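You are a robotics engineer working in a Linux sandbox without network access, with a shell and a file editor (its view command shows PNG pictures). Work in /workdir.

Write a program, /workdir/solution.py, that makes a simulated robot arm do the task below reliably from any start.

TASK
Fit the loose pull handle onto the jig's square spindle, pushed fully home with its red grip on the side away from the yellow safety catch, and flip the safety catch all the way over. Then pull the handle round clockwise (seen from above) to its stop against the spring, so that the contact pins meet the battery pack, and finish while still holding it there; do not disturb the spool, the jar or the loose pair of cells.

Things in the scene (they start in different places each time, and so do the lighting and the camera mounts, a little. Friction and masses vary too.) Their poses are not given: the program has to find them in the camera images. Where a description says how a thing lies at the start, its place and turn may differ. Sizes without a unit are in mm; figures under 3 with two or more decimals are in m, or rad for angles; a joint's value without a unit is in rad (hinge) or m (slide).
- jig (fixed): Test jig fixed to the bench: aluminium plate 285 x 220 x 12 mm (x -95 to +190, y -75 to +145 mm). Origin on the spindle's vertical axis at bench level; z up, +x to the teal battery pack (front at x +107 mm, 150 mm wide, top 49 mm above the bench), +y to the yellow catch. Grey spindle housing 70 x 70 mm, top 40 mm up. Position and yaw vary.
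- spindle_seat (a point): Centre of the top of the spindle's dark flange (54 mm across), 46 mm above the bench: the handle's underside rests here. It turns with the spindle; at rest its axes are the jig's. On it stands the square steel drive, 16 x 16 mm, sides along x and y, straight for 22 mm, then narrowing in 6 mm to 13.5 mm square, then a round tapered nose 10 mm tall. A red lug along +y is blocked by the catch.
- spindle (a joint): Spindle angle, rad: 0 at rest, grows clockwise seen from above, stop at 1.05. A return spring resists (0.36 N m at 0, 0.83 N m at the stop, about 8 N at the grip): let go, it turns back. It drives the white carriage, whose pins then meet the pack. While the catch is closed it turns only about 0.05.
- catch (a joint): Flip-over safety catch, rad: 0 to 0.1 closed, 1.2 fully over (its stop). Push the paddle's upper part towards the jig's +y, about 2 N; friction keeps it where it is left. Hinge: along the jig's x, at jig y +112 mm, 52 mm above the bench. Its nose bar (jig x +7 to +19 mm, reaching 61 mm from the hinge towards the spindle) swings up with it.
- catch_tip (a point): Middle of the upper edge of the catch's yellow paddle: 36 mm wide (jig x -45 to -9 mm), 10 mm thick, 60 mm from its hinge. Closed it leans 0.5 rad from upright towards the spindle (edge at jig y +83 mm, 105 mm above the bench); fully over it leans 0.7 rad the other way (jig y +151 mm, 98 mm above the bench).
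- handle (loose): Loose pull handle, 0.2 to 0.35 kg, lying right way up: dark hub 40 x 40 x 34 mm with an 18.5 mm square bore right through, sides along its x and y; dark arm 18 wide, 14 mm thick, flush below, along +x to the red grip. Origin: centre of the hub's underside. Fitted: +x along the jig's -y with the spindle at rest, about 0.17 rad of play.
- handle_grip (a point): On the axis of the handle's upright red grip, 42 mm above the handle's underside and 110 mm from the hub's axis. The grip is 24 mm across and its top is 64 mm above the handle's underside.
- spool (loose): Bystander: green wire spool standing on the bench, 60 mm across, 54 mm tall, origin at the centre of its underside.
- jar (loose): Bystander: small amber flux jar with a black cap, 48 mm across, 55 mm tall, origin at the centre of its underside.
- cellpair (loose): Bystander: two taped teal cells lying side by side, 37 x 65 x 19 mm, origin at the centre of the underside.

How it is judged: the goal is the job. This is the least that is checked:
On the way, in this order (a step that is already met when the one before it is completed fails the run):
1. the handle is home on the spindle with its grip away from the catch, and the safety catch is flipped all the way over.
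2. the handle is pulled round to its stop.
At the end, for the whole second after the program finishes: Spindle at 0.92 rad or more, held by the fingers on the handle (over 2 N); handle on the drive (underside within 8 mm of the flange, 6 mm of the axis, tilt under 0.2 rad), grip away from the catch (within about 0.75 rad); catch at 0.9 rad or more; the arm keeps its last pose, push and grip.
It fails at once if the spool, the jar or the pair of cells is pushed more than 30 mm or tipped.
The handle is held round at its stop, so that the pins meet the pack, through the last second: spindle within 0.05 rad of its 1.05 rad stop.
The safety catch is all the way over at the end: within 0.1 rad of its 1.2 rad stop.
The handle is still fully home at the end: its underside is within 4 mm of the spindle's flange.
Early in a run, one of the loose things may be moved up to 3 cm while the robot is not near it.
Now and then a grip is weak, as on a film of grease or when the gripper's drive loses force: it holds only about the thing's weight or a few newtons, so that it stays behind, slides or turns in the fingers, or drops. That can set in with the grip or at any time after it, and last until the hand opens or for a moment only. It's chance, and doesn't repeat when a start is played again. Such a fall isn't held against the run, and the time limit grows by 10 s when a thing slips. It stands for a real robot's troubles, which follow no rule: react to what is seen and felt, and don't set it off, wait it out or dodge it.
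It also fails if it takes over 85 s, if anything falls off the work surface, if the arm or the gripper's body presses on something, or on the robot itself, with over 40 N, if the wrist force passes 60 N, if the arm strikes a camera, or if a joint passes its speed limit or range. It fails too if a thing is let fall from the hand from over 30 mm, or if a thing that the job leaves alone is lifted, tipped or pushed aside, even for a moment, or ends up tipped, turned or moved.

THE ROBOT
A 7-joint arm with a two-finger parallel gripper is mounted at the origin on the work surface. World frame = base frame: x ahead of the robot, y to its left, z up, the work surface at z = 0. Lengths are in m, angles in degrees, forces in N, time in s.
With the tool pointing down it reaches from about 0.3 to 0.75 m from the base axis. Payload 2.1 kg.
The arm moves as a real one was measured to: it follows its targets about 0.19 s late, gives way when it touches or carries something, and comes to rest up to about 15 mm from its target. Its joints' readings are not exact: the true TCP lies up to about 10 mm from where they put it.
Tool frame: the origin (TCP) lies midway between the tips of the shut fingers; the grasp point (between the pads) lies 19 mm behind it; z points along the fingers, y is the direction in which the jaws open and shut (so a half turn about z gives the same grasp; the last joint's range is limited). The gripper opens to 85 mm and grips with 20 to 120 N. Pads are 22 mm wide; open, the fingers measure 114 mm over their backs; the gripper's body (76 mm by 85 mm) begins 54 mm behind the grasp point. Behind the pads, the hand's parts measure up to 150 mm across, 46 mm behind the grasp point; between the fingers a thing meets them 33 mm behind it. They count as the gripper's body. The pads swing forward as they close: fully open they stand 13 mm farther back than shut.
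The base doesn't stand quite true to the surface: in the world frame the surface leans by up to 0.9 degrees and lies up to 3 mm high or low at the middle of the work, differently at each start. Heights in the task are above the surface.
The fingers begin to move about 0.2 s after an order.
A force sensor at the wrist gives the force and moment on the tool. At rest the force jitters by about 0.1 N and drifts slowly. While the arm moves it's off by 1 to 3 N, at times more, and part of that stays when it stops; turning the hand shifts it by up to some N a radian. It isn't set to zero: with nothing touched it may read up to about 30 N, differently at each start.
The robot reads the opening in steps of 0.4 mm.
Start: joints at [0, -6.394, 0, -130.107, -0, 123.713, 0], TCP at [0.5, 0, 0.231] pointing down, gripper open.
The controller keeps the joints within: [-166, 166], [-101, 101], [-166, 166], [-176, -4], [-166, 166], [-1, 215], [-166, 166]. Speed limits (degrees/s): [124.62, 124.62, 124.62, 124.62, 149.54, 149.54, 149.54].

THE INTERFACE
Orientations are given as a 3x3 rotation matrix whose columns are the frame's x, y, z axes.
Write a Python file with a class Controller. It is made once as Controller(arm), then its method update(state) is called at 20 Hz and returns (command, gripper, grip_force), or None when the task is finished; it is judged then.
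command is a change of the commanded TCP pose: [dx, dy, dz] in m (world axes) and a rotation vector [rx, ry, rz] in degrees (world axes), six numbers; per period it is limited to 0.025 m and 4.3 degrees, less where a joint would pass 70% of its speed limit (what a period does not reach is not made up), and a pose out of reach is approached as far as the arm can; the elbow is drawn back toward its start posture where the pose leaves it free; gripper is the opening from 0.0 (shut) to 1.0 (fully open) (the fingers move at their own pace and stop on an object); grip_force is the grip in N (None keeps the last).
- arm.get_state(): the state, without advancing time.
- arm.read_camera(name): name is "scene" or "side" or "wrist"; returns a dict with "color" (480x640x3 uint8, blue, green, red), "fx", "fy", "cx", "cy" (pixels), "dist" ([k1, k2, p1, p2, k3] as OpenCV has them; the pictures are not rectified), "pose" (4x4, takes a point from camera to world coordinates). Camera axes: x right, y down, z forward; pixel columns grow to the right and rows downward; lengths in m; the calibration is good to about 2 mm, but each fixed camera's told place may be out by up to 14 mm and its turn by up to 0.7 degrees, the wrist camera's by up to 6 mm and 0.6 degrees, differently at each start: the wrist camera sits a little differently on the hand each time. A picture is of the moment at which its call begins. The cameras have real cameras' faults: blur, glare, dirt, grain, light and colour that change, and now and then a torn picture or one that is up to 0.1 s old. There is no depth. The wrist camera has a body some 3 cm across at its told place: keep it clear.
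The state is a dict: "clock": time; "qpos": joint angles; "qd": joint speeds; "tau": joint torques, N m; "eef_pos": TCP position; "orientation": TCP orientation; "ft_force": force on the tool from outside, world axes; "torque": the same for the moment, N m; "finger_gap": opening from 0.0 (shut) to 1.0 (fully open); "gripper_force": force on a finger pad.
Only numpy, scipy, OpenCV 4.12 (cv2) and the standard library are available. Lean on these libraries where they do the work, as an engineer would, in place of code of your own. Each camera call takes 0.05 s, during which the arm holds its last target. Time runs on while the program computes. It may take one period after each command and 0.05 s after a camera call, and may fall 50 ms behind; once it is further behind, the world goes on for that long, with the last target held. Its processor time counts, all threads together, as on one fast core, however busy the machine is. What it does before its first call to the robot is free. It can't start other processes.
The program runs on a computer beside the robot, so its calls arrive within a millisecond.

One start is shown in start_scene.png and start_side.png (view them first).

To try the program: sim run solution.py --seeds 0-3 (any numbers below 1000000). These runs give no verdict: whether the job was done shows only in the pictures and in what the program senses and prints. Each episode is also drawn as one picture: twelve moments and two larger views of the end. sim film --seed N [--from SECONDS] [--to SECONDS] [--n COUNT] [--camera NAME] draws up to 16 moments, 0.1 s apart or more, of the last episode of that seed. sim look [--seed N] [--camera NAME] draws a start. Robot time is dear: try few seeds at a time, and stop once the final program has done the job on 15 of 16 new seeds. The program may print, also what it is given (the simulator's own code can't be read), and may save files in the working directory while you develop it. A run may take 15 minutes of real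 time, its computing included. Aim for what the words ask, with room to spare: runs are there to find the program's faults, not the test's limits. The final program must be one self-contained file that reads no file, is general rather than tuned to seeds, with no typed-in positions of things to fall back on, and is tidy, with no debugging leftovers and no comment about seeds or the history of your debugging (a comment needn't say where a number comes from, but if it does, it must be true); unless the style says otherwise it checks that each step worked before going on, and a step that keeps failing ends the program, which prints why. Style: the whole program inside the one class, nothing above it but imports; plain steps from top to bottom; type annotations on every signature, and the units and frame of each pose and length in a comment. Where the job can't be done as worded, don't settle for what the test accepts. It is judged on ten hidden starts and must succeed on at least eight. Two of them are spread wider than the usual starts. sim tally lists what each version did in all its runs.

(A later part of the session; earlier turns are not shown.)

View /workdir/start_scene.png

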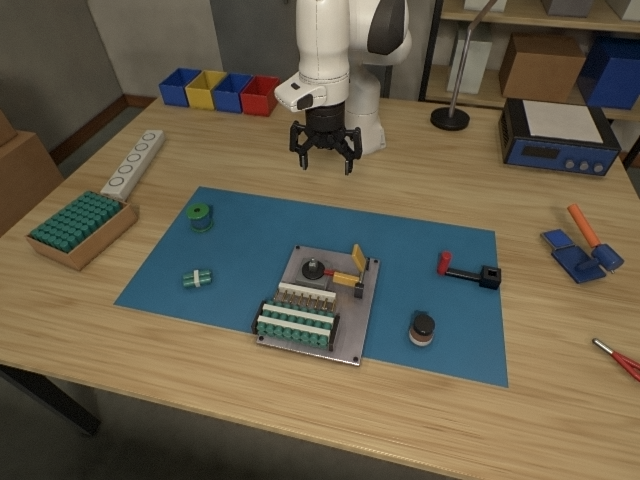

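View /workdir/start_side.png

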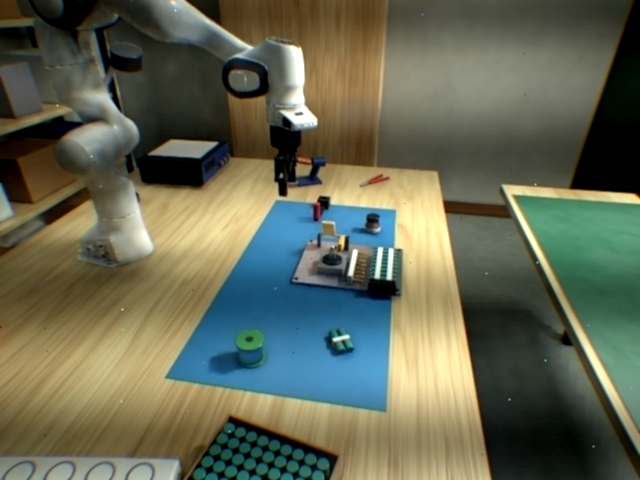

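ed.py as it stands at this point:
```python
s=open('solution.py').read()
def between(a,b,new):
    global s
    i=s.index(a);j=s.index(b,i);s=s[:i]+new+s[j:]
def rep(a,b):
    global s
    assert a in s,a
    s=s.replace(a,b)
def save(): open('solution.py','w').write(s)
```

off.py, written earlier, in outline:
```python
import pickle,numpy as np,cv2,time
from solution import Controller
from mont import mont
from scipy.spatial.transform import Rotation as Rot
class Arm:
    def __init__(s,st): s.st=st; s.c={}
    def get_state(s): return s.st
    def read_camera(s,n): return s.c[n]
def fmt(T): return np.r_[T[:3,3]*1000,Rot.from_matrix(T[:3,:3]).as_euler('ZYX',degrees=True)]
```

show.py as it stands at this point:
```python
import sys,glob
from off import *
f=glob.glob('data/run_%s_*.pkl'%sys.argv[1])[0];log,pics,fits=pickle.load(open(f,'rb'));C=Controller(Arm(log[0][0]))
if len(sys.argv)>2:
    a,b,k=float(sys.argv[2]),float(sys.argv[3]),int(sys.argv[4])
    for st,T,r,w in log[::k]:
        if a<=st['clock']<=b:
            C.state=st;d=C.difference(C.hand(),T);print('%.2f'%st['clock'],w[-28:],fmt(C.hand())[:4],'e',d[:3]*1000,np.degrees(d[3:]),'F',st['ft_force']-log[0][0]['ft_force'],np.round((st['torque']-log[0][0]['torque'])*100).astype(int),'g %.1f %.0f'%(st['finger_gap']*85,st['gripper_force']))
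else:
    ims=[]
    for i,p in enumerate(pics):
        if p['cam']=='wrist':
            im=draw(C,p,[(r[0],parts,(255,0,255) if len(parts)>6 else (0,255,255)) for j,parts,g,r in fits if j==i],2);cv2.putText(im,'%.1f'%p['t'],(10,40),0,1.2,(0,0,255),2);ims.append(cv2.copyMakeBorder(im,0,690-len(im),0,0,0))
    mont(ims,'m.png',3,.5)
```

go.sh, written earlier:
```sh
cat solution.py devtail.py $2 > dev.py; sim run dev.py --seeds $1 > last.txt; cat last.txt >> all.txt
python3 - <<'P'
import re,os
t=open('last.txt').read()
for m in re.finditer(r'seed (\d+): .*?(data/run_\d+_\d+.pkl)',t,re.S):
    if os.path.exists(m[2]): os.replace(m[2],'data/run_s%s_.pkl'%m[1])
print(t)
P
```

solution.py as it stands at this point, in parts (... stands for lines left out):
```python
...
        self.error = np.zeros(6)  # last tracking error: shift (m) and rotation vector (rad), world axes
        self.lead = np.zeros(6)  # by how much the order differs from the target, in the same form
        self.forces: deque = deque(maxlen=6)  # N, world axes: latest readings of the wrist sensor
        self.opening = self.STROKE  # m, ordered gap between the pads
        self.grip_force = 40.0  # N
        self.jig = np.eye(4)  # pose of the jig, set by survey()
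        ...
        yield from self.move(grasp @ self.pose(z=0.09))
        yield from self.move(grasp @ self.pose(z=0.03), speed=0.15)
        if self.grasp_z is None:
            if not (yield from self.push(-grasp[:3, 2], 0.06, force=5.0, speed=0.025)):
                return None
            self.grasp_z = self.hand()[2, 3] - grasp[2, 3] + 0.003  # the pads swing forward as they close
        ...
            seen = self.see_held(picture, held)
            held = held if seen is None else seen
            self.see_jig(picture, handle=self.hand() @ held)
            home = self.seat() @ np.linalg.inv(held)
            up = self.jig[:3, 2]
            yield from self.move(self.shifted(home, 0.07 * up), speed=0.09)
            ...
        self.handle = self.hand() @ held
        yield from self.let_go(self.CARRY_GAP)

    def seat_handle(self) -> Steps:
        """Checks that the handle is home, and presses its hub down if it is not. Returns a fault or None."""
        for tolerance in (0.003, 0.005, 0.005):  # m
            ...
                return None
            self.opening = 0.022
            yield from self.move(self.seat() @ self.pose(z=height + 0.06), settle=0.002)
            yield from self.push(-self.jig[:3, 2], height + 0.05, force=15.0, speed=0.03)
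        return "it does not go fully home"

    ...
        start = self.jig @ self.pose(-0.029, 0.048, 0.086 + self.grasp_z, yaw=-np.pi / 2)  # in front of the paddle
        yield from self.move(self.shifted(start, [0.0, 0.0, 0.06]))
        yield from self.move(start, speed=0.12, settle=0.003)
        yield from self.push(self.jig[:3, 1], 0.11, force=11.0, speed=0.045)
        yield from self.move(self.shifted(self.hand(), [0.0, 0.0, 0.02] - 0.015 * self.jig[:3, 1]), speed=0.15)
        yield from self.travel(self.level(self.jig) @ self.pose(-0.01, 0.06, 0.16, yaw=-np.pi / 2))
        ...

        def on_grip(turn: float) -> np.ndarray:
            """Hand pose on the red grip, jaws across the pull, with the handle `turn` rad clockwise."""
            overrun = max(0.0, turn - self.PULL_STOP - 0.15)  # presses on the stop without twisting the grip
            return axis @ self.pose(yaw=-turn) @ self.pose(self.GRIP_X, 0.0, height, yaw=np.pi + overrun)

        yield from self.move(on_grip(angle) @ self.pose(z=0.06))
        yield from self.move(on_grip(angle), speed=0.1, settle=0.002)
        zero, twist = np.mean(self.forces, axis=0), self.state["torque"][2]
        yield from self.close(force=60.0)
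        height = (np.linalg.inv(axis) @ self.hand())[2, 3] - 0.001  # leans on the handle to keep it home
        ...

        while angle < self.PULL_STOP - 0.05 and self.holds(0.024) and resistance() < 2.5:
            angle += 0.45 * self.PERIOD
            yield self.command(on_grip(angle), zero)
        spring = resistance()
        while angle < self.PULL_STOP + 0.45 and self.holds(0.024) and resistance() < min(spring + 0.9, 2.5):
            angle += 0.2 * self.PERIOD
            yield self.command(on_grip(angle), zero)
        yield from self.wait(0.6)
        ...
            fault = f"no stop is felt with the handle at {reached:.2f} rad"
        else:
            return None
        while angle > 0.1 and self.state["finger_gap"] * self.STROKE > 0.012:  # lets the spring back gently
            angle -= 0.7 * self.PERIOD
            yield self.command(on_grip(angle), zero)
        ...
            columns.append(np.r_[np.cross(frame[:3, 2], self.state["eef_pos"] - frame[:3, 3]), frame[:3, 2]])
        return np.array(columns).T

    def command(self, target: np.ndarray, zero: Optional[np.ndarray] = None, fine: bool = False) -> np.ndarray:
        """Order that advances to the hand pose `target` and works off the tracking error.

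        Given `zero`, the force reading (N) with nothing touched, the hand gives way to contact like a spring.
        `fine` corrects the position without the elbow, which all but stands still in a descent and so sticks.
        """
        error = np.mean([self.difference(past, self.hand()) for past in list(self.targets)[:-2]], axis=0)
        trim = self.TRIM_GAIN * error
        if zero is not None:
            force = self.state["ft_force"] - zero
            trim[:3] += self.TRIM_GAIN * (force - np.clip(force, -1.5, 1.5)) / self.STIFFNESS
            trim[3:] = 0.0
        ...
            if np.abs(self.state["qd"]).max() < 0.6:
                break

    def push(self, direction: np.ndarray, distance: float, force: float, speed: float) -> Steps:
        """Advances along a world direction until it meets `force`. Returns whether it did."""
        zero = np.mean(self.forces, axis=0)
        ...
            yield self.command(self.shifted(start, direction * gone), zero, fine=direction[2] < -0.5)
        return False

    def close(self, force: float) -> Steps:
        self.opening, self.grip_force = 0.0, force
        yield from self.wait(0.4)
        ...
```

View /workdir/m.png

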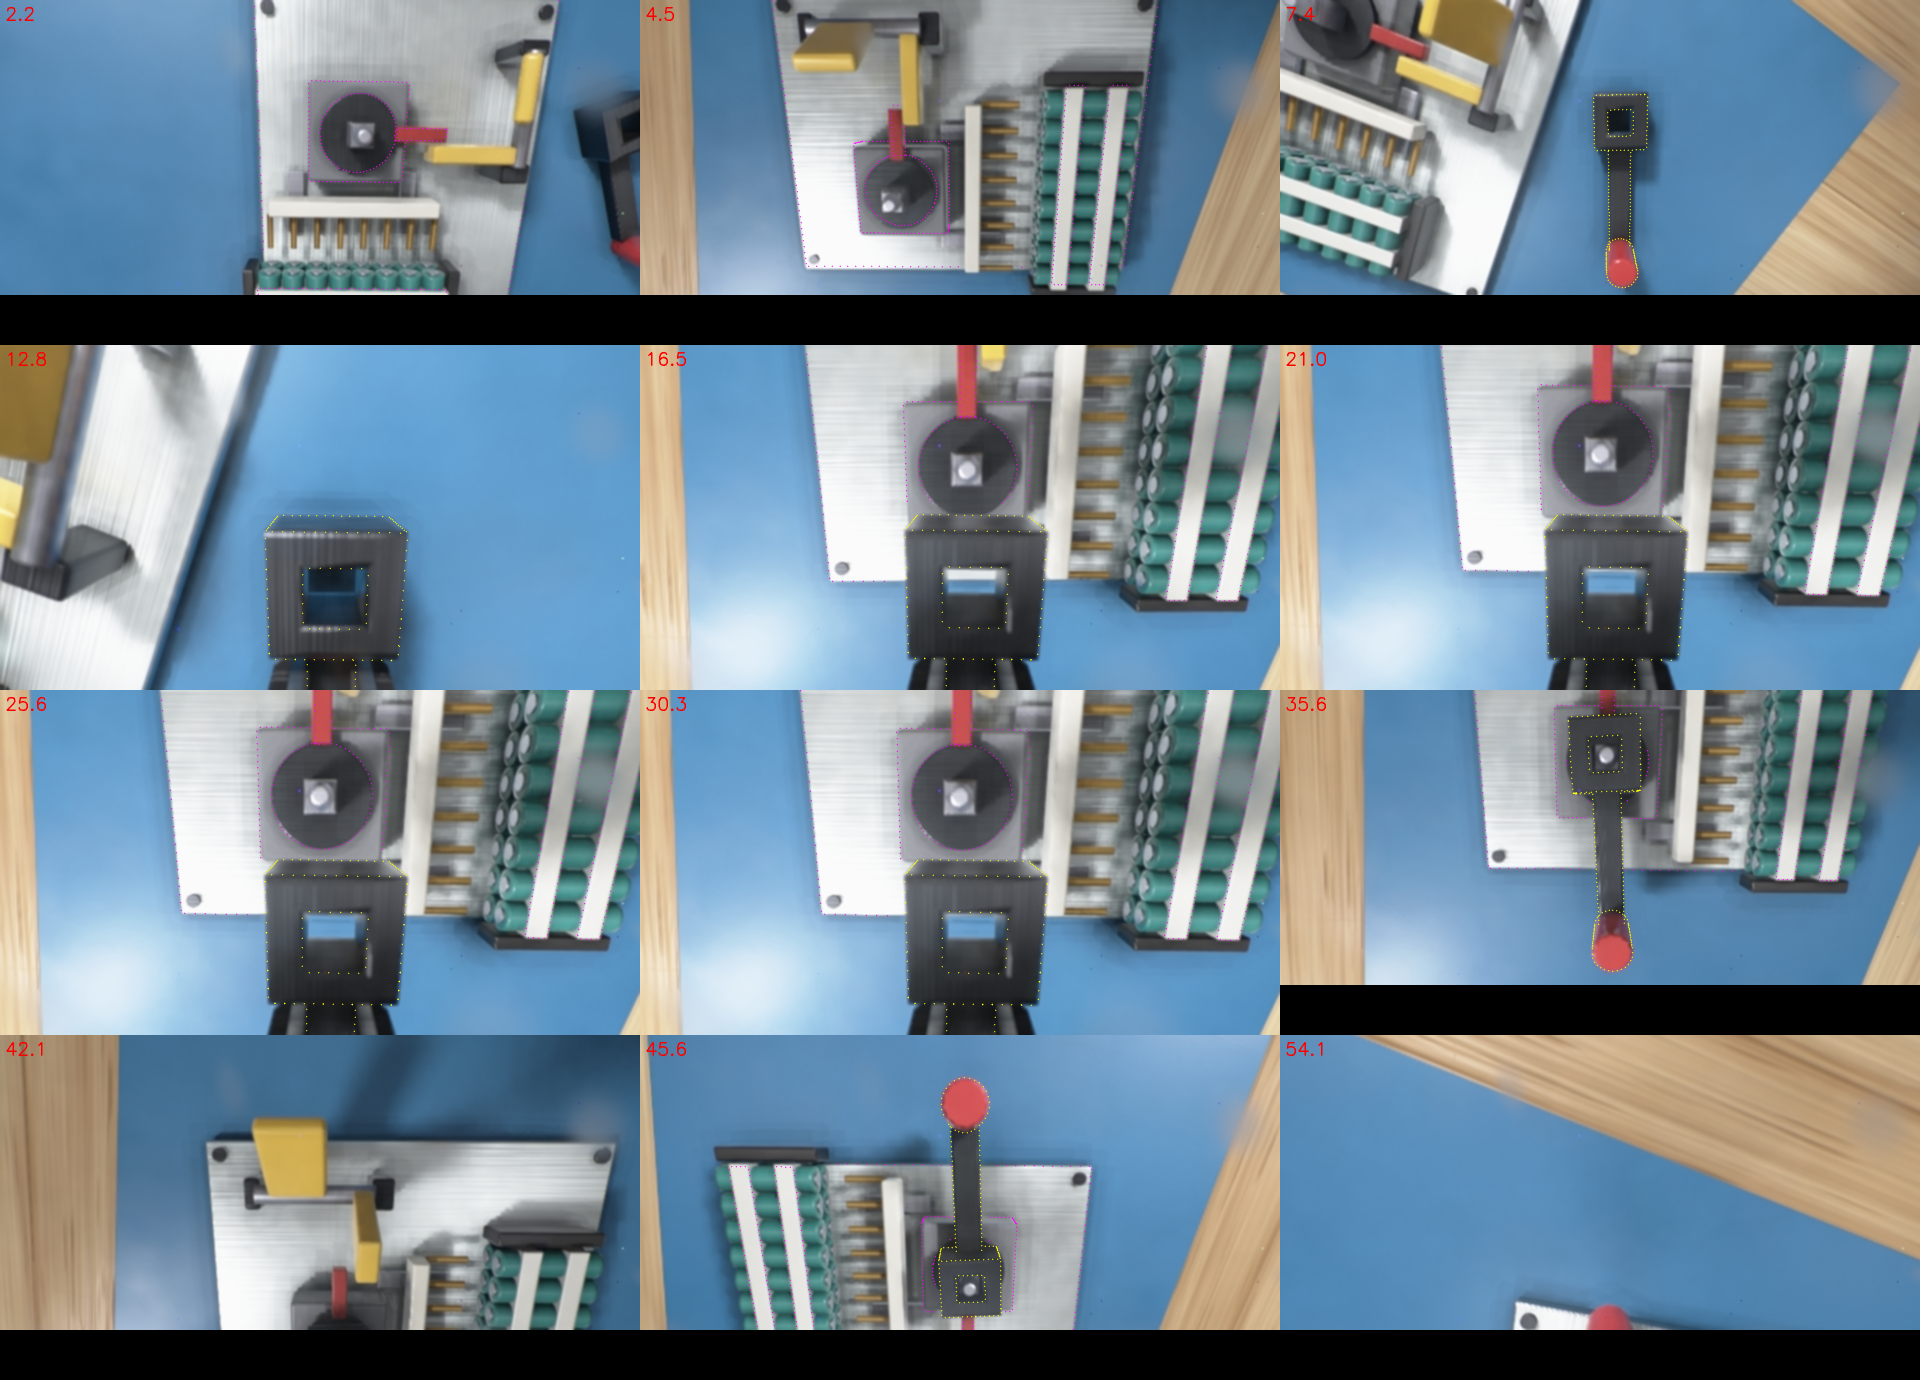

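```bash
cd /workdir; python3 - <<'E'
from ed import *
between("    def push(self","    def close(",'''    def tare(self) -> None:
        """Takes the present force reading as that of a hand that touches nothing."""
        self.zero = np.mean(self.forces, axis=0)

    def load(self, direction: np.ndarray) -> float:
        """Force (N) that resists the hand's motion along a world direction."""
        return float((self.zero - np.mean(list(self.forces)[-2:], axis=0)) @ direction)

    def push(self, direction: np.ndarray, distance: float, force: float, speed: float, sway: float = 0.0) -> Steps:
        """Advances along a world direction until it meets `force`, then eases off. Returns whether it met it.

        `sway` (m) is the radius of a level circle that the hand traces on the way, to work a catching fit loose.
        """
        start = self.targets[-1]
        for count, gone in enumerate(np.arange(0.0, distance, speed * self.PERIOD)):
            if self.load(direction) > force:
                break
            circle = sway * min(count / 6, 1) * np.array([np.cos(0.4 * count), np.sin(0.4 * count), 0.0])
            yield self.command(self.shifted(start, direction * gone + circle), soft=True, fine=direction[2] < -0.5)
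        met = self.load(direction) > force
        yield from self.relax()
        return met

''')
rep("zero: Optional[np.ndarray] = None, fine","soft: bool = False, fine")
rep("Given `zero`, the force reading (N) with nothing touched, the hand gives way to contact like a spring.","`soft` makes the hand give way to contact like a spring.")
rep("""        if zero is not None:
            force = self.state["ft_force"] - zero""","""        if soft:
            force = self.state["ft_force"] - self.zero""")
rep("        self.opening = self.STROKE","        self.zero = np.zeros(3)  # N, world axes: its reading with nothing touched\n        self.opening = self.STROKE")
rep("""            if not (yield from self.push(-grasp""","""            self.tare()
            if not (yield from self.push(-grasp""")
rep("""            yield from self.push(-self.jig[:3, 2], h""","""            self.tare()
            yield from self.push(-self.jig[:3, 2], h""")
rep("""        yield from self.push(self.jig[:3, 1], 0.11,""","""        self.tare()
        yield from self.push(self.jig[:3, 1], 0.12,""")
between("            home = self.seat() @","        else:\n            raise","""            if (yield from self.insert(self.seat() @ np.linalg.inv(held))):
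                break
""")
rep("    def seat_handle(",'''    def insert(self, home: np.ndarray) -> Steps:
        """Lowers the carried handle over the spindle to the hand pose `home`. Returns whether it got there."""
        up = self.jig[:3, 2]
        yield from self.move(self.shifted(home, 0.07 * up), speed=0.09)
        self.tare()
        for speed, sway in ((0.03, 0.0), (0.015, 0.003), (0.015, 0.005)):
            yield from self.push(-up, (self.hand() - home)[:3, 3] @ up + 0.025, 11.0, speed, sway)
            short = (self.hand() - home)[:3, 3] @ up
            print("short", short)
            if short < 0.009:
                return True
            yield from self.wait(0.2)
        return False

    def seat_handle(''')
between("        zero, twist =","        while angle > 0.1",'''        self.tare()
        yield from self.close(force=50.0)
        height = (np.linalg.inv(axis) @ self.hand())[2, 3] - 0.001  # leans on the handle to keep it home

        def pull() -> float:
            return self.load(self.hand()[:3, 1])

        while angle < self.PULL_STOP and self.holds(0.024) and pull() < 25.0:
            angle += 0.45 * self.PERIOD
            yield self.command(on_grip(angle), soft=True)
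        spring = pull()
        while angle < self.PULL_STOP + 0.5 and self.holds(0.024) and pull() < min(spring + 8.0, 25.0):
            angle += 0.2 * self.PERIOD
            yield self.command(on_grip(angle), soft=True)
        yield from self.wait(0.6)
        reached = -np.arctan2(*(np.linalg.inv(axis) @ self.hand())[1::-1, 3])
        print("reached", reached, angle, spring, pull())
        if not self.holds(0.024):
            fault = "the grip gave way"
        elif reached < self.PULL_STOP + 0.05 or pull() < spring + 5.0:
            fault = f"no stop is felt with the handle at {reached:.2f} rad"
        else:
            return None
''')
rep("yield self.command(on_grip(angle), zero)","yield self.command(on_grip(angle), soft=True)")
rep("overrun = max(0.0, turn - self.PULL_STOP - 0.15)","overrun = 0.5 * max(0.0, turn - self.PULL_STOP - 0.15)")
save()
E
cat > verify.py <<'E'
import sys,glob
from off import *
ims=[]
for n in sys.argv[1:]:
    log,pics,fits=pickle.load(open(glob.glob('data/run_s%s_*.pkl'%n)[0],'rb'));C=Controller(Arm(log[0][0]));C.catch=1.2
    J=[r[0] for i,p,g,r in fits if len(p)>6 and r[1]>.5][-1];out=[];tiles=[]
    for p in pics[-2:]:
        p=dict(p,image=p['image'].astype(np.float32));best=(None,-1)
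        parts=[q for k,q in enumerate(C.jig_parts()) if k not in(2,4)]+[C.part('cover',(-25,25),(-25,25),(46,80))]
        for dx in(-.024,-.012,0,.012,.024):
            for dy in(-.024,-.012,0,.012,.024):
                r=C.align(p,parts,C.shifted(J,[dx,dy,0]),.003,(5,3,2))
                if r[1]>best[1]: best=r
        T=best[0];b,g,r=cv2.split(p['image']);red=(r-(g+b)/2)/(r+g+b+30);A=np.arange(0,1.4,.01)
        def sc(a):
            u=C.project(p,T@C.pose(yaw=-a),np.array([(x,y,.047) for y in np.arange(.04,.061,.003) for x in(-.002,.002)])).astype(np.float32)
            return cv2.remap(red,u[None],None,1).mean()
        a=A[np.argmax([sc(a) for a in A])];out.append('%s lug %.2f q %.2f'%(p['cam'],a,best[1]))
        c=C.project(p,T,np.array([[.02,.025,.05]]))[0].astype(int);S=T@C.pose(z=.046,yaw=-np.pi/2-1.33)
        im=draw(C,p,[(S,C.handle_parts()[:1]+C.handle_parts()[3:4],(0,255,255)),(T,C.catch_parts(1.2),(255,0,255)),(T@C.pose(yaw=-1.05),[C.jig_parts()[4]],(255,255,0))],1) if 0 else p['image'].astype(np.uint8)
        im=cv2.resize(im[c[1]-45:c[1]+45,c[0]-60:c[0]+60],None,fx=4,fy=4,interpolation=cv2.INTER_CUBIC)
        for TT,pp,col in[(S,C.handle_parts()[1:2],(0,255,255)),(T,C.catch_parts(1.2)[:1],(255,0,255)),(T@C.pose(yaw=-1.05),[C.jig_parts()[4]],(255,255,0))]:
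            P,_=C.outline(pp,C.apply(np.linalg.inv(TT),p['eye']))
            for u in C.project(p,TT,P): cv2.circle(im,tuple(int(v) for v in np.round((u-c+[60.5,45.5])*4-.5)),0,col,-1)
        cv2.putText(im,n,(5,25),0,.8,(0,0,255),2);ims.append(im)
    print(n,out)
mont(ims,'m.png',4)
E
sh go.sh 8-11; python3 verify.py 8 9 10 11
```

View /workdir/m.png

```text
seed 8: ran (42.3 s, 0.45 s of it while the program computed)
  peaks (forces smoothed over 0.04 s; joint_speed as a share of its limit): {'wrist_N': 14.51, 'joint_speed': 0.52}
  printed:
    data/run_12_6913.pkl
      search [546.  52.  10.]
      search [492. 244.  30.]
      2.1 jig [534.5  50.8   3.9   9.4  -0.1  -0.1] q 0.77 
      4.5 jig [532.1  48.1   5.3   9.3  -0.7  -0.7] q 0.85 
    mount [-2.5  0.8]
      7.3 handle [491.6 253.    3.6  31.6  -0.3  -0.3] q 0.76 
      12.7 handle [491.6 251.5  32.8  31.4  -0.6  -0. ] q 0.84 [-41.6  -0.5   2.   -0.6  -0.5   0.1]
      16.4 handle [536.   18.6 134.5 -81.7  -0.7   0.4] q 0.80 [-41.8  -0.8   2.2  -0.8  -0.9  -0.2]
      16.4 jig [531.8  51.5   6.2   9.   -1.1  -0.9] q 0.80 
    short 0.0021303935130456073
      22.5 jig [532.6  49.8   5.    9.2  -1.2  -0.9] q 0.84 
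      22.5 handle [532.6  50.2  51.5 -81.2   0.1   0.7] q 0.77 
    height 0.0004777020357652137
    catch 1.2
      32.4 jig [532.3  51.6   6.4   9.3  -1.   -0.7] q 0.84 
      32.4 handle [533.   50.9  53.3 -81.1  -0.3   0.3] q 0.75 
    reached 1.4437973325544817 1.5525971255611746 3.8631084667767546 15.025935155222287
    Done: the handle is held at its stop.
seed 9: ran (56.09 s, 1.44 s of it while the program computed)
  peaks (forces smoothed over 0.04 s; joint_speed as a share of its limit): {'wrist_N': 15.79, 'joint_speed': 0.52}
  printed:
    data/run_12_6917.pkl
      search [462. -56.  10.]
      search [ 618.  370. -180.]
      2.0 jig [470.7 -60.4   4.8   9.2   0.1  -0.3] q 0.78 
      4.3 jig [474.5 -62.7   6.5   9.3  -0.8  -0.4] q 0.85 
    mount [-0.1 -2.7]
      9.1 handle [642.1 374.3   6.1 179.3   0.1   0.1] q 0.73 
      15.1 handle [638.3 374.2   9.5 179.6  -0.1   1. ] q 0.76 [-35.5  -0.7 -20.6   0.3  -0.1   0.9]
    16.5 s: could not fit the handle: it did not stay in the fingers.
      18.4 handle [645.  380.8   6.7 179.6   0.1   0.5] q 0.73 
      22.9 handle [643.8 382.1  31.9 179.6   0.2   0.7] q 0.71 [-35.    0.1   2.    0.    0.    1. ]
      28.6 handle [ 478.9 -103.9  134.9  -81.1   -0.2   -0.1] q 0.72 [-34.6  -0.6   3.9   0.2  -0.1   0.1]
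      28.6 jig [471.2 -61.6   6.5   9.3  -0.8  -0.6] q 0.82 
    short 0.005130107273912025
      34.9 jig [471.2 -63.2   5.8   9.3  -0.8  -0.6] q 0.86 
      34.9 handle [471.3 -61.6  51.1 -80.6  -0.3  -0.2] q 0.68 
    height -0.0007382981845957884
    catch 1.2
      45.5 jig [471.6 -62.9   6.6   9.3  -0.7  -1. ] q 0.88 
      45.5 handle [471.5 -60.4  53.2 -80.4  -0.3  -0.1] q 0.67 
    reached 1.4282192448244102 1.5522759326348787 5.905036450545258 16.382799106796476
    Done: the handle is held at its stop.
seed 10: stopped at 27.95 s: the force at the wrist passed 60 N (27.95 s, 1.33 s of it while the program computed)
  peaks (forces smoothed over 0.04 s; joint_speed as a share of its limit): {'wrist_N': 78.11, 'joint_speed': 0.56}
  printed:
    data/run_12_6918.pkl
      search [ 618. -104.  -10.]
      search [ 726. -110.  160.]
      2.8 jig [ 620.2 -128.4    1.4  -12.2    0.2   -0.4] q 0.77 
      5.4 jig [ 610.9 -127.2    3.4  -12.4   -0.1   -0.3] q 0.82 
    mount [-5.   4.4]
      7.6 handle [ 726.3 -108.6   -2.9  167.2    0.1    0.6] q 0.50 
      7.6 handle [747.  -97.2  32.6 176.1  -0.1   0.4] q 0.45 
      7.6 handle [ 741.3 -100.1   51.4  173.3   -0.2    0.3] q 0.44 
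      search [ 726. -110.  160.]
      9.8 handle [ 723.9 -108.7    5.4  167.5    0.     0.5] q 0.54 
    14.5 s: could not fit the handle: it did not stay in the fingers.
      16.4 handle [ 723.3 -106.8    8.4  167.6   -0.     0.2] q 0.51 
    21.3 s: could not fit the handle: it did not stay in the fingers.
      23.2 handle [ 727.7 -106.8   -5.2  164.7    0.     0.7] q 0.51 
seed 11: ran (49.72 s, 1.07 s of it while the program computed)
  peaks (forces smoothed over 0.04 s; joint_speed as a share of its limit): {'wrist_N': 15.05, 'joint_speed': 0.52}
  printed:
    data/run_12_6916.pkl
      search [438. -20. -20.]
      search [468. 328. 120.]
      2.2 jig [451.  -21.8  -3.6 -16.6  -0.5   0.1] q 0.73 
      4.5 jig [445.3 -30.5  -1.6 -16.6  -1.3  -0.6] q 0.78 
    mount [-6.3 -3.3]
      8.9 handle [450.8 358.9  -1.6 115.9   0.1   0.2] q 0.45 
      8.9 handle [457.  344.9  23.4 115.3   0.1   0.4] q 0.34 
      8.9 handle [462.9 334.3  48.6 115.2  -0.    0.2] q 0.36 
      search [450. 358. 120.]
      11.1 handle [443.3 374.4  -1.5 115.8  -0.   -0.4] q 0.81 
      16.5 handle [442.3 376.1  20.2 115.5  -0.1  -1.2] q 0.76 [-35.1  -1.4  -2.   -0.1  -0.2  -1.1]
      21.6 handle [ 429.9  -66.7  119.7 -107.1   -0.5   -1.2] q 0.77 [-35.   -1.6  -1.9  -0.3   0.5  -1.1]
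      21.6 jig [443.5 -21.3  -0.6 -16.7  -2.2  -0.7] q 0.80 
    short 0.0227228510043168
    short 0.005930511422142829
      29.5 jig [444.1 -23.3  -1.7 -16.6  -2.3  -0.7] q 0.89 
      29.5 handle [ 443.6  -20.7   45.3 -105.9    0.     1.2] q 0.75 
    height 0.0010021004168730384
    catch 1.2
      39.9 jig [444.3 -21.8  -1.1 -16.6  -1.8  -0.5] q 0.80 
      39.9 handle [ 444.   -20.7   46.3 -105.7   -0.3    0.4] q 0.75 
    reached 1.423520524829834 1.5321601564160496 4.895792390161208 13.87195509947476
    Done: the handle is held at its stop.
seed 8 drawn, picture: /workdir/pics/film_16_8.png
seed 9 drawn, picture: /workdir/pics/film_16_9.png
seed 10 drawn, picture: /workdir/pics/film_16_10.png
seed 11 drawn, picture: /workdir/pics/film_16_11.png
4 run

8 ['scene lug 1.08 q 0.95', 'side lug 1.16 q 0.88']
9 ['scene lug 1.11 q 0.93', 'side lug 1.31 q 0.82']
Traceback (most recent call last):
  File "/workdir/verify.py", line 5, in <module>
    log,pics,fits=pickle.load(open(glob.glob('data/run_s%s_*.pkl'%n)[0],'rb'));C=Controller(Arm(log[0][0]));C.catch=1.2
                                   ~~~~~~~~~~~~~~~~~~~~~~~~~~~~~~~~~^^^
IndexError: list index out of range
```

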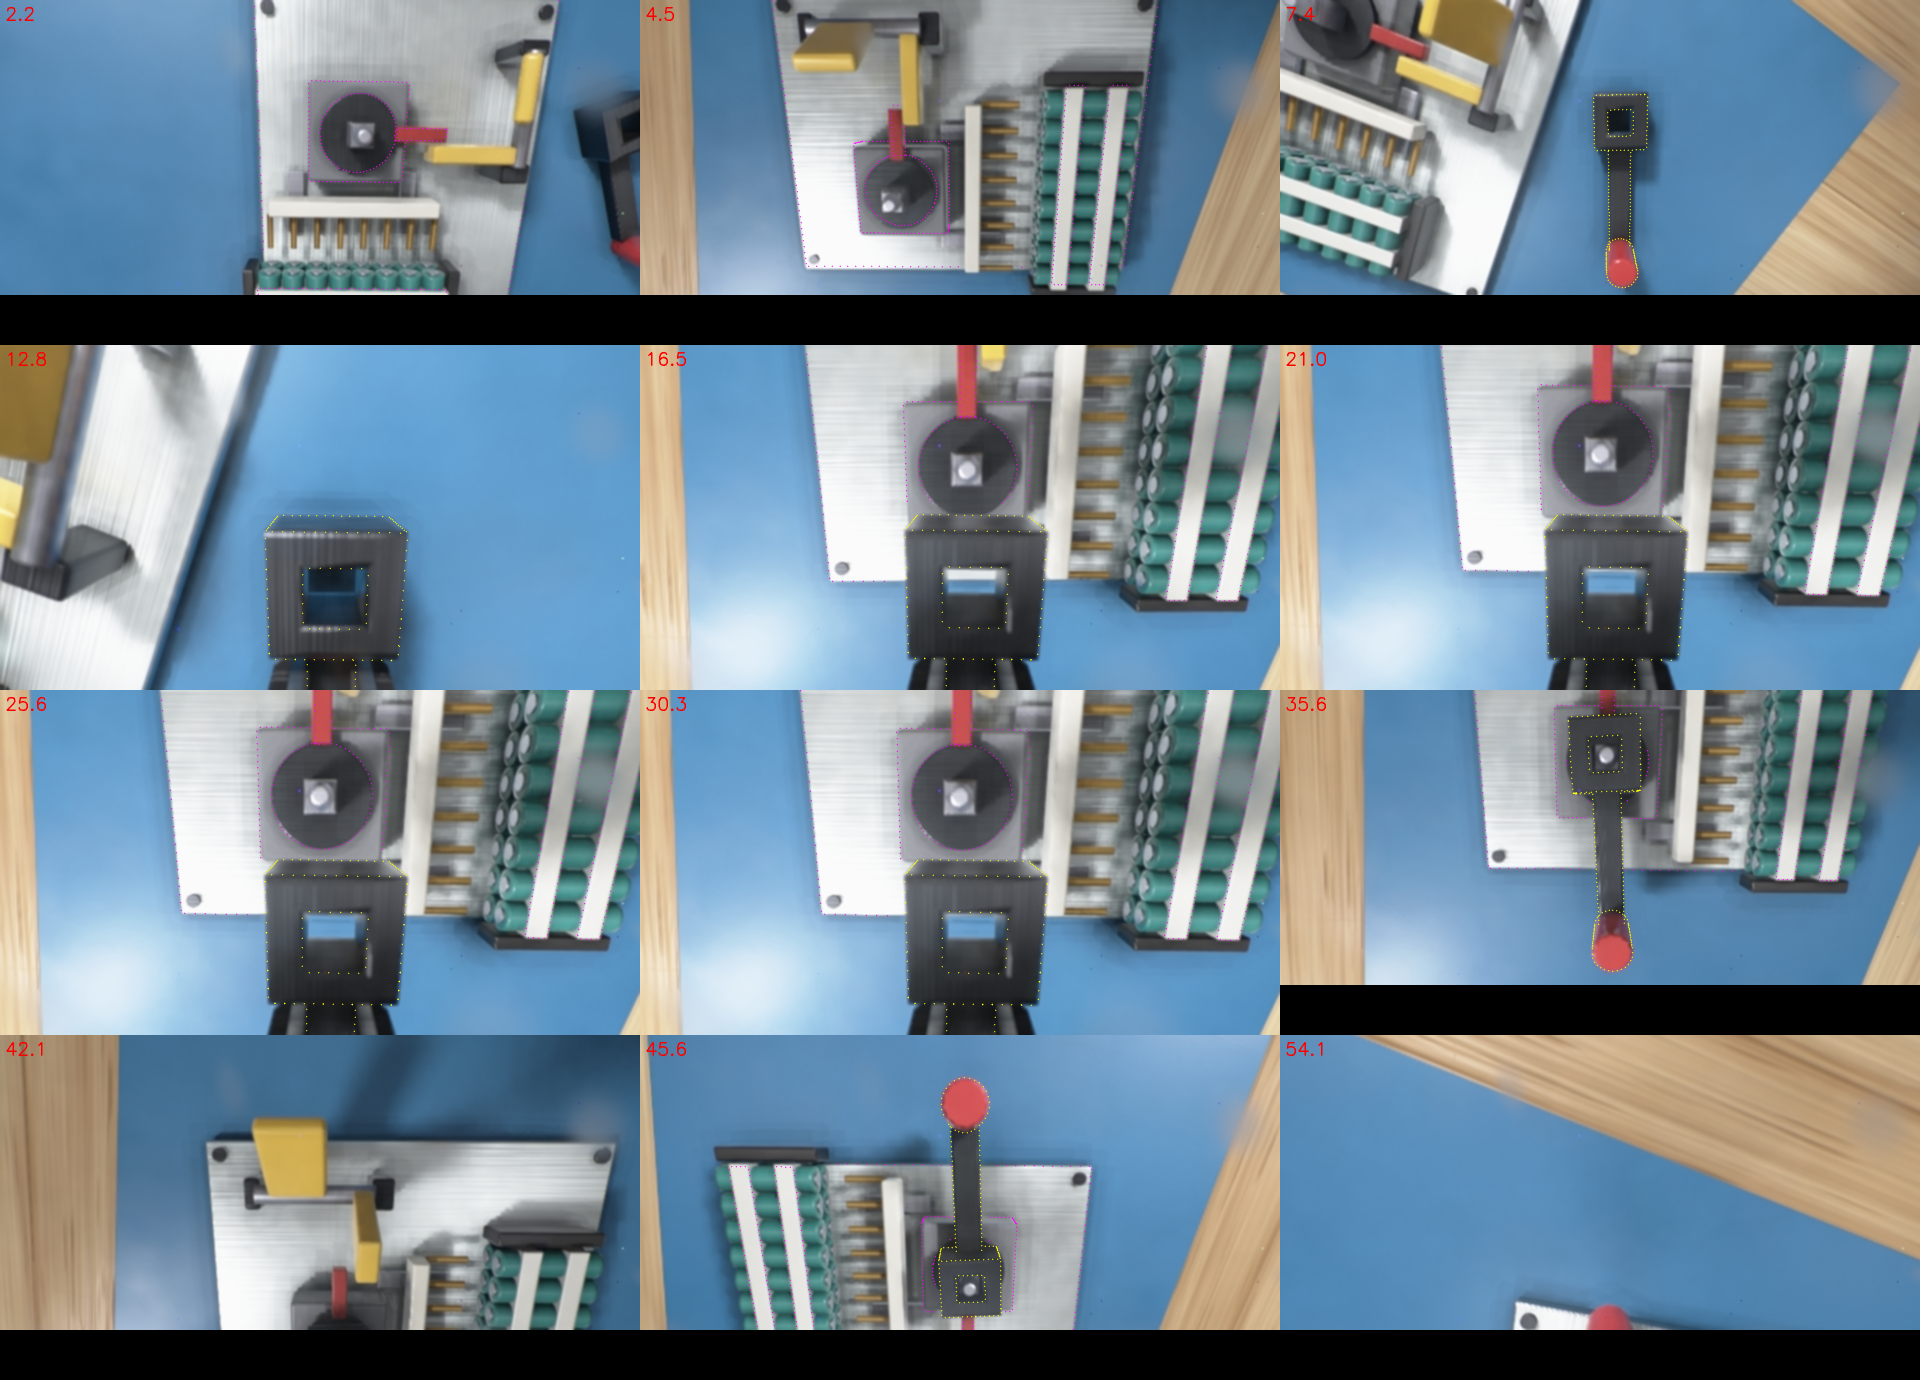

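View /workdir/pics/film_16_10.png

```bash
cd /workdir; python3 verify.py 8 9 11 2 3 4; cp m.png m2.png; python3 show.py s11; python3 show.py s9 13.5 15.5 2 | cut -c1-6,30-; sim look --seed 10 --camera scene; sim look --seed 10 --camera side
```

View /workdir/m2.png

View /workdir/m.png

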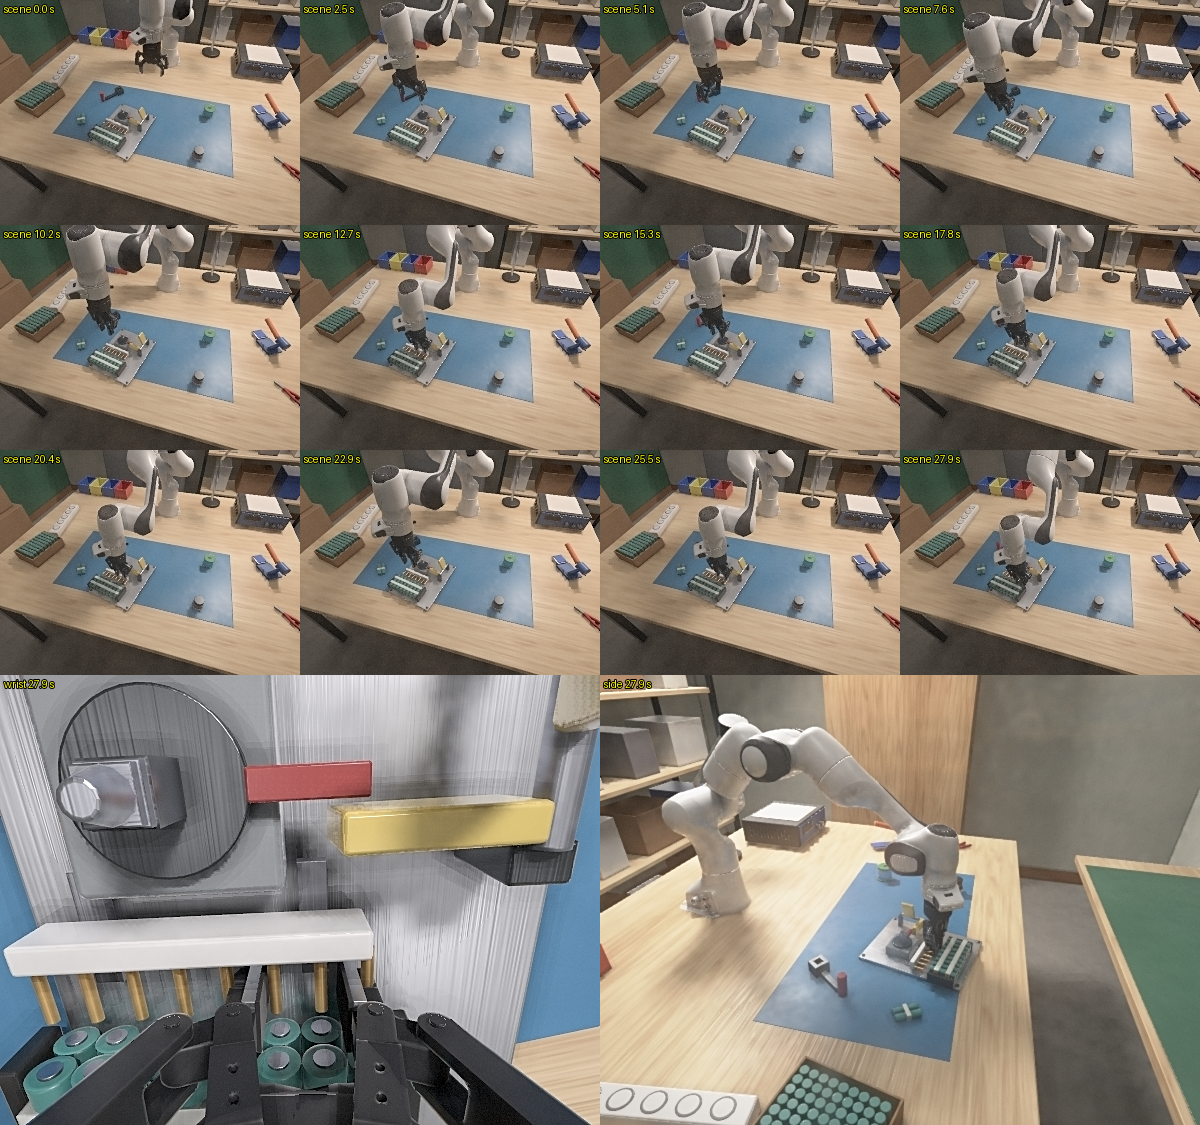

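```text
8 ['scene lug 1.08 q 0.95', 'side lug 1.16 q 0.88']
9 ['scene lug 1.11 q 0.93', 'side lug 1.31 q 0.82']
11 ['scene lug 0.94 q 0.95', 'side lug 1.08 q 0.83']
2 ['scene lug 1.03 q 0.91', 'side lug 1.21 q 0.88']
3 ['scene lug 1.07 q 0.91', 'side lug 1.22 q 0.80']
4 ['scene lug 1.03 q 0.92', 'side lug 1.32 q 0.83']
13.58 /wait [605.  374.9   5.3 179.2] e [ 0.9  0.1 -0.8] [ 0.2 -0.5 -0.1] F [-3.3  0.8 -0.3] [ 30   9 -30] g 38.2 0
13.68 /wait [604.9 375.1   5.3 179.2] e [ 0.8  0.4 -0.8] [ 0.2 -0.4 -0.1] F [-3.1  0.6 -0.2] [ 31   9 -30] g 38.2 0
13.78 /wait [604.8 375.3   5.3 179.2] e [ 0.7  0.5 -0.8] [ 0.3 -0.4 -0.1] F [-3.   0.6 -0.2] [ 31   9 -32] g 32.2 0
13.88 /wait [604.7 375.5   5.3 179.2] e [ 0.6  0.8 -0.7] [ 0.3 -0.4 -0.1] F [-4.5 -2.8 10. ] [-83  25 -35] g 17.6 14
13.98 /wait [604.6 375.4   5.8 179.2] e [ 0.6  0.6 -0.2] [ 0.3 -0.4 -0.1] F [-3.1  0.6 -0. ] [ 39   2 -30] g 15.3 93
14.08 /move [604.6 375.4   5.8 179.2] e [ 0.5  0.6 -4. ] [ 0.3 -0.4 -0.1] F [-3.2  0.7 -0.8] [ 25  13 -28] g 15.3 93
14.18 /move [604.6 375.3   5.8 179.2] e [  0.6   0.5 -12.8] [ 0.3 -0.4 -0.1] F [-2.9  0.9 -3. ] [ 42   8 -30] g 17.2 28
14.28 /move [604.6 375.3   6.1 179.2] e [  0.5   0.5 -18.7] [ 0.2 -0.4 -0.1] F [-3.   1.2 -2.5] [ 42   4 -30] g 17.6 17
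14.38 /move [604.3 375.2   9.1 179.2] e [  0.2   0.4 -17. ] [ 0.2 -0.3 -0.1] F [-2.7  0.9 -2.8] [ 44   9 -30] g 17.6 15
14.48 /move [604.3 375.1  15.9 179.2] e [  0.2   0.3 -10.2] [ 0.1 -0.2 -0. ] F [-3.2  1.1 -1.3] [ 36   9 -31] g 17.6 9
14.58 ravel [604.9 374.9  24.1 179.2] e [ 0.9  0.1 -1.9] [ 0.1 -0.2 -0.1] F [-2.8  0.3  0.4] [ 30   8 -31] g 6.4 0
14.68 ravel [605.6 374.8  30.7 179.2] e [1.6 0.  4.7] [ 0.1 -0.3 -0.1] F [-3.2  0.4  0.7] [ 31   7 -32] g 0.0 0
14.78 /wait [605.6 374.8  32.8 179.2] e [1.6 0.1 6.8] [ 0.1 -0.3 -0.1] F [-2.9  0.7  0.8] [ 31   8 -32] g 0.0 0
14.88 /wait [604.6 374.5  31.9 179.2] e [ 0.5 -0.2  5.9] [ 0.1 -0.1 -0. ] F [-3.1  0.6  0.2] [ 30   7 -31] g 0.0 0
14.98 /wait [603.4 374.1  30.8 179.3] e [-0.7 -0.6  4.7] [-0. -0. -0.] F [-2.9  0.9 -0.2] [ 31   9 -32] g 0.0 0
15.35 move [602.7 373.9  30.  179.3] e [-1.4 -0.9  5.3] [-0.1  0.1 -0. ] F [-3.1  0.8 -0.1] [ 30   7 -32] g 0.0 0
15.45 move [602.8 373.8  30.  179.3] e [-1.3 -1.   8.2] [-0.1  0.  -0. ] F [-2.9  1.  -0.2] [ 30   8 -30] g 0.0 0
picture: /workdir/pics/look_11.png
picture: /workdir/pics/look_12.png
```

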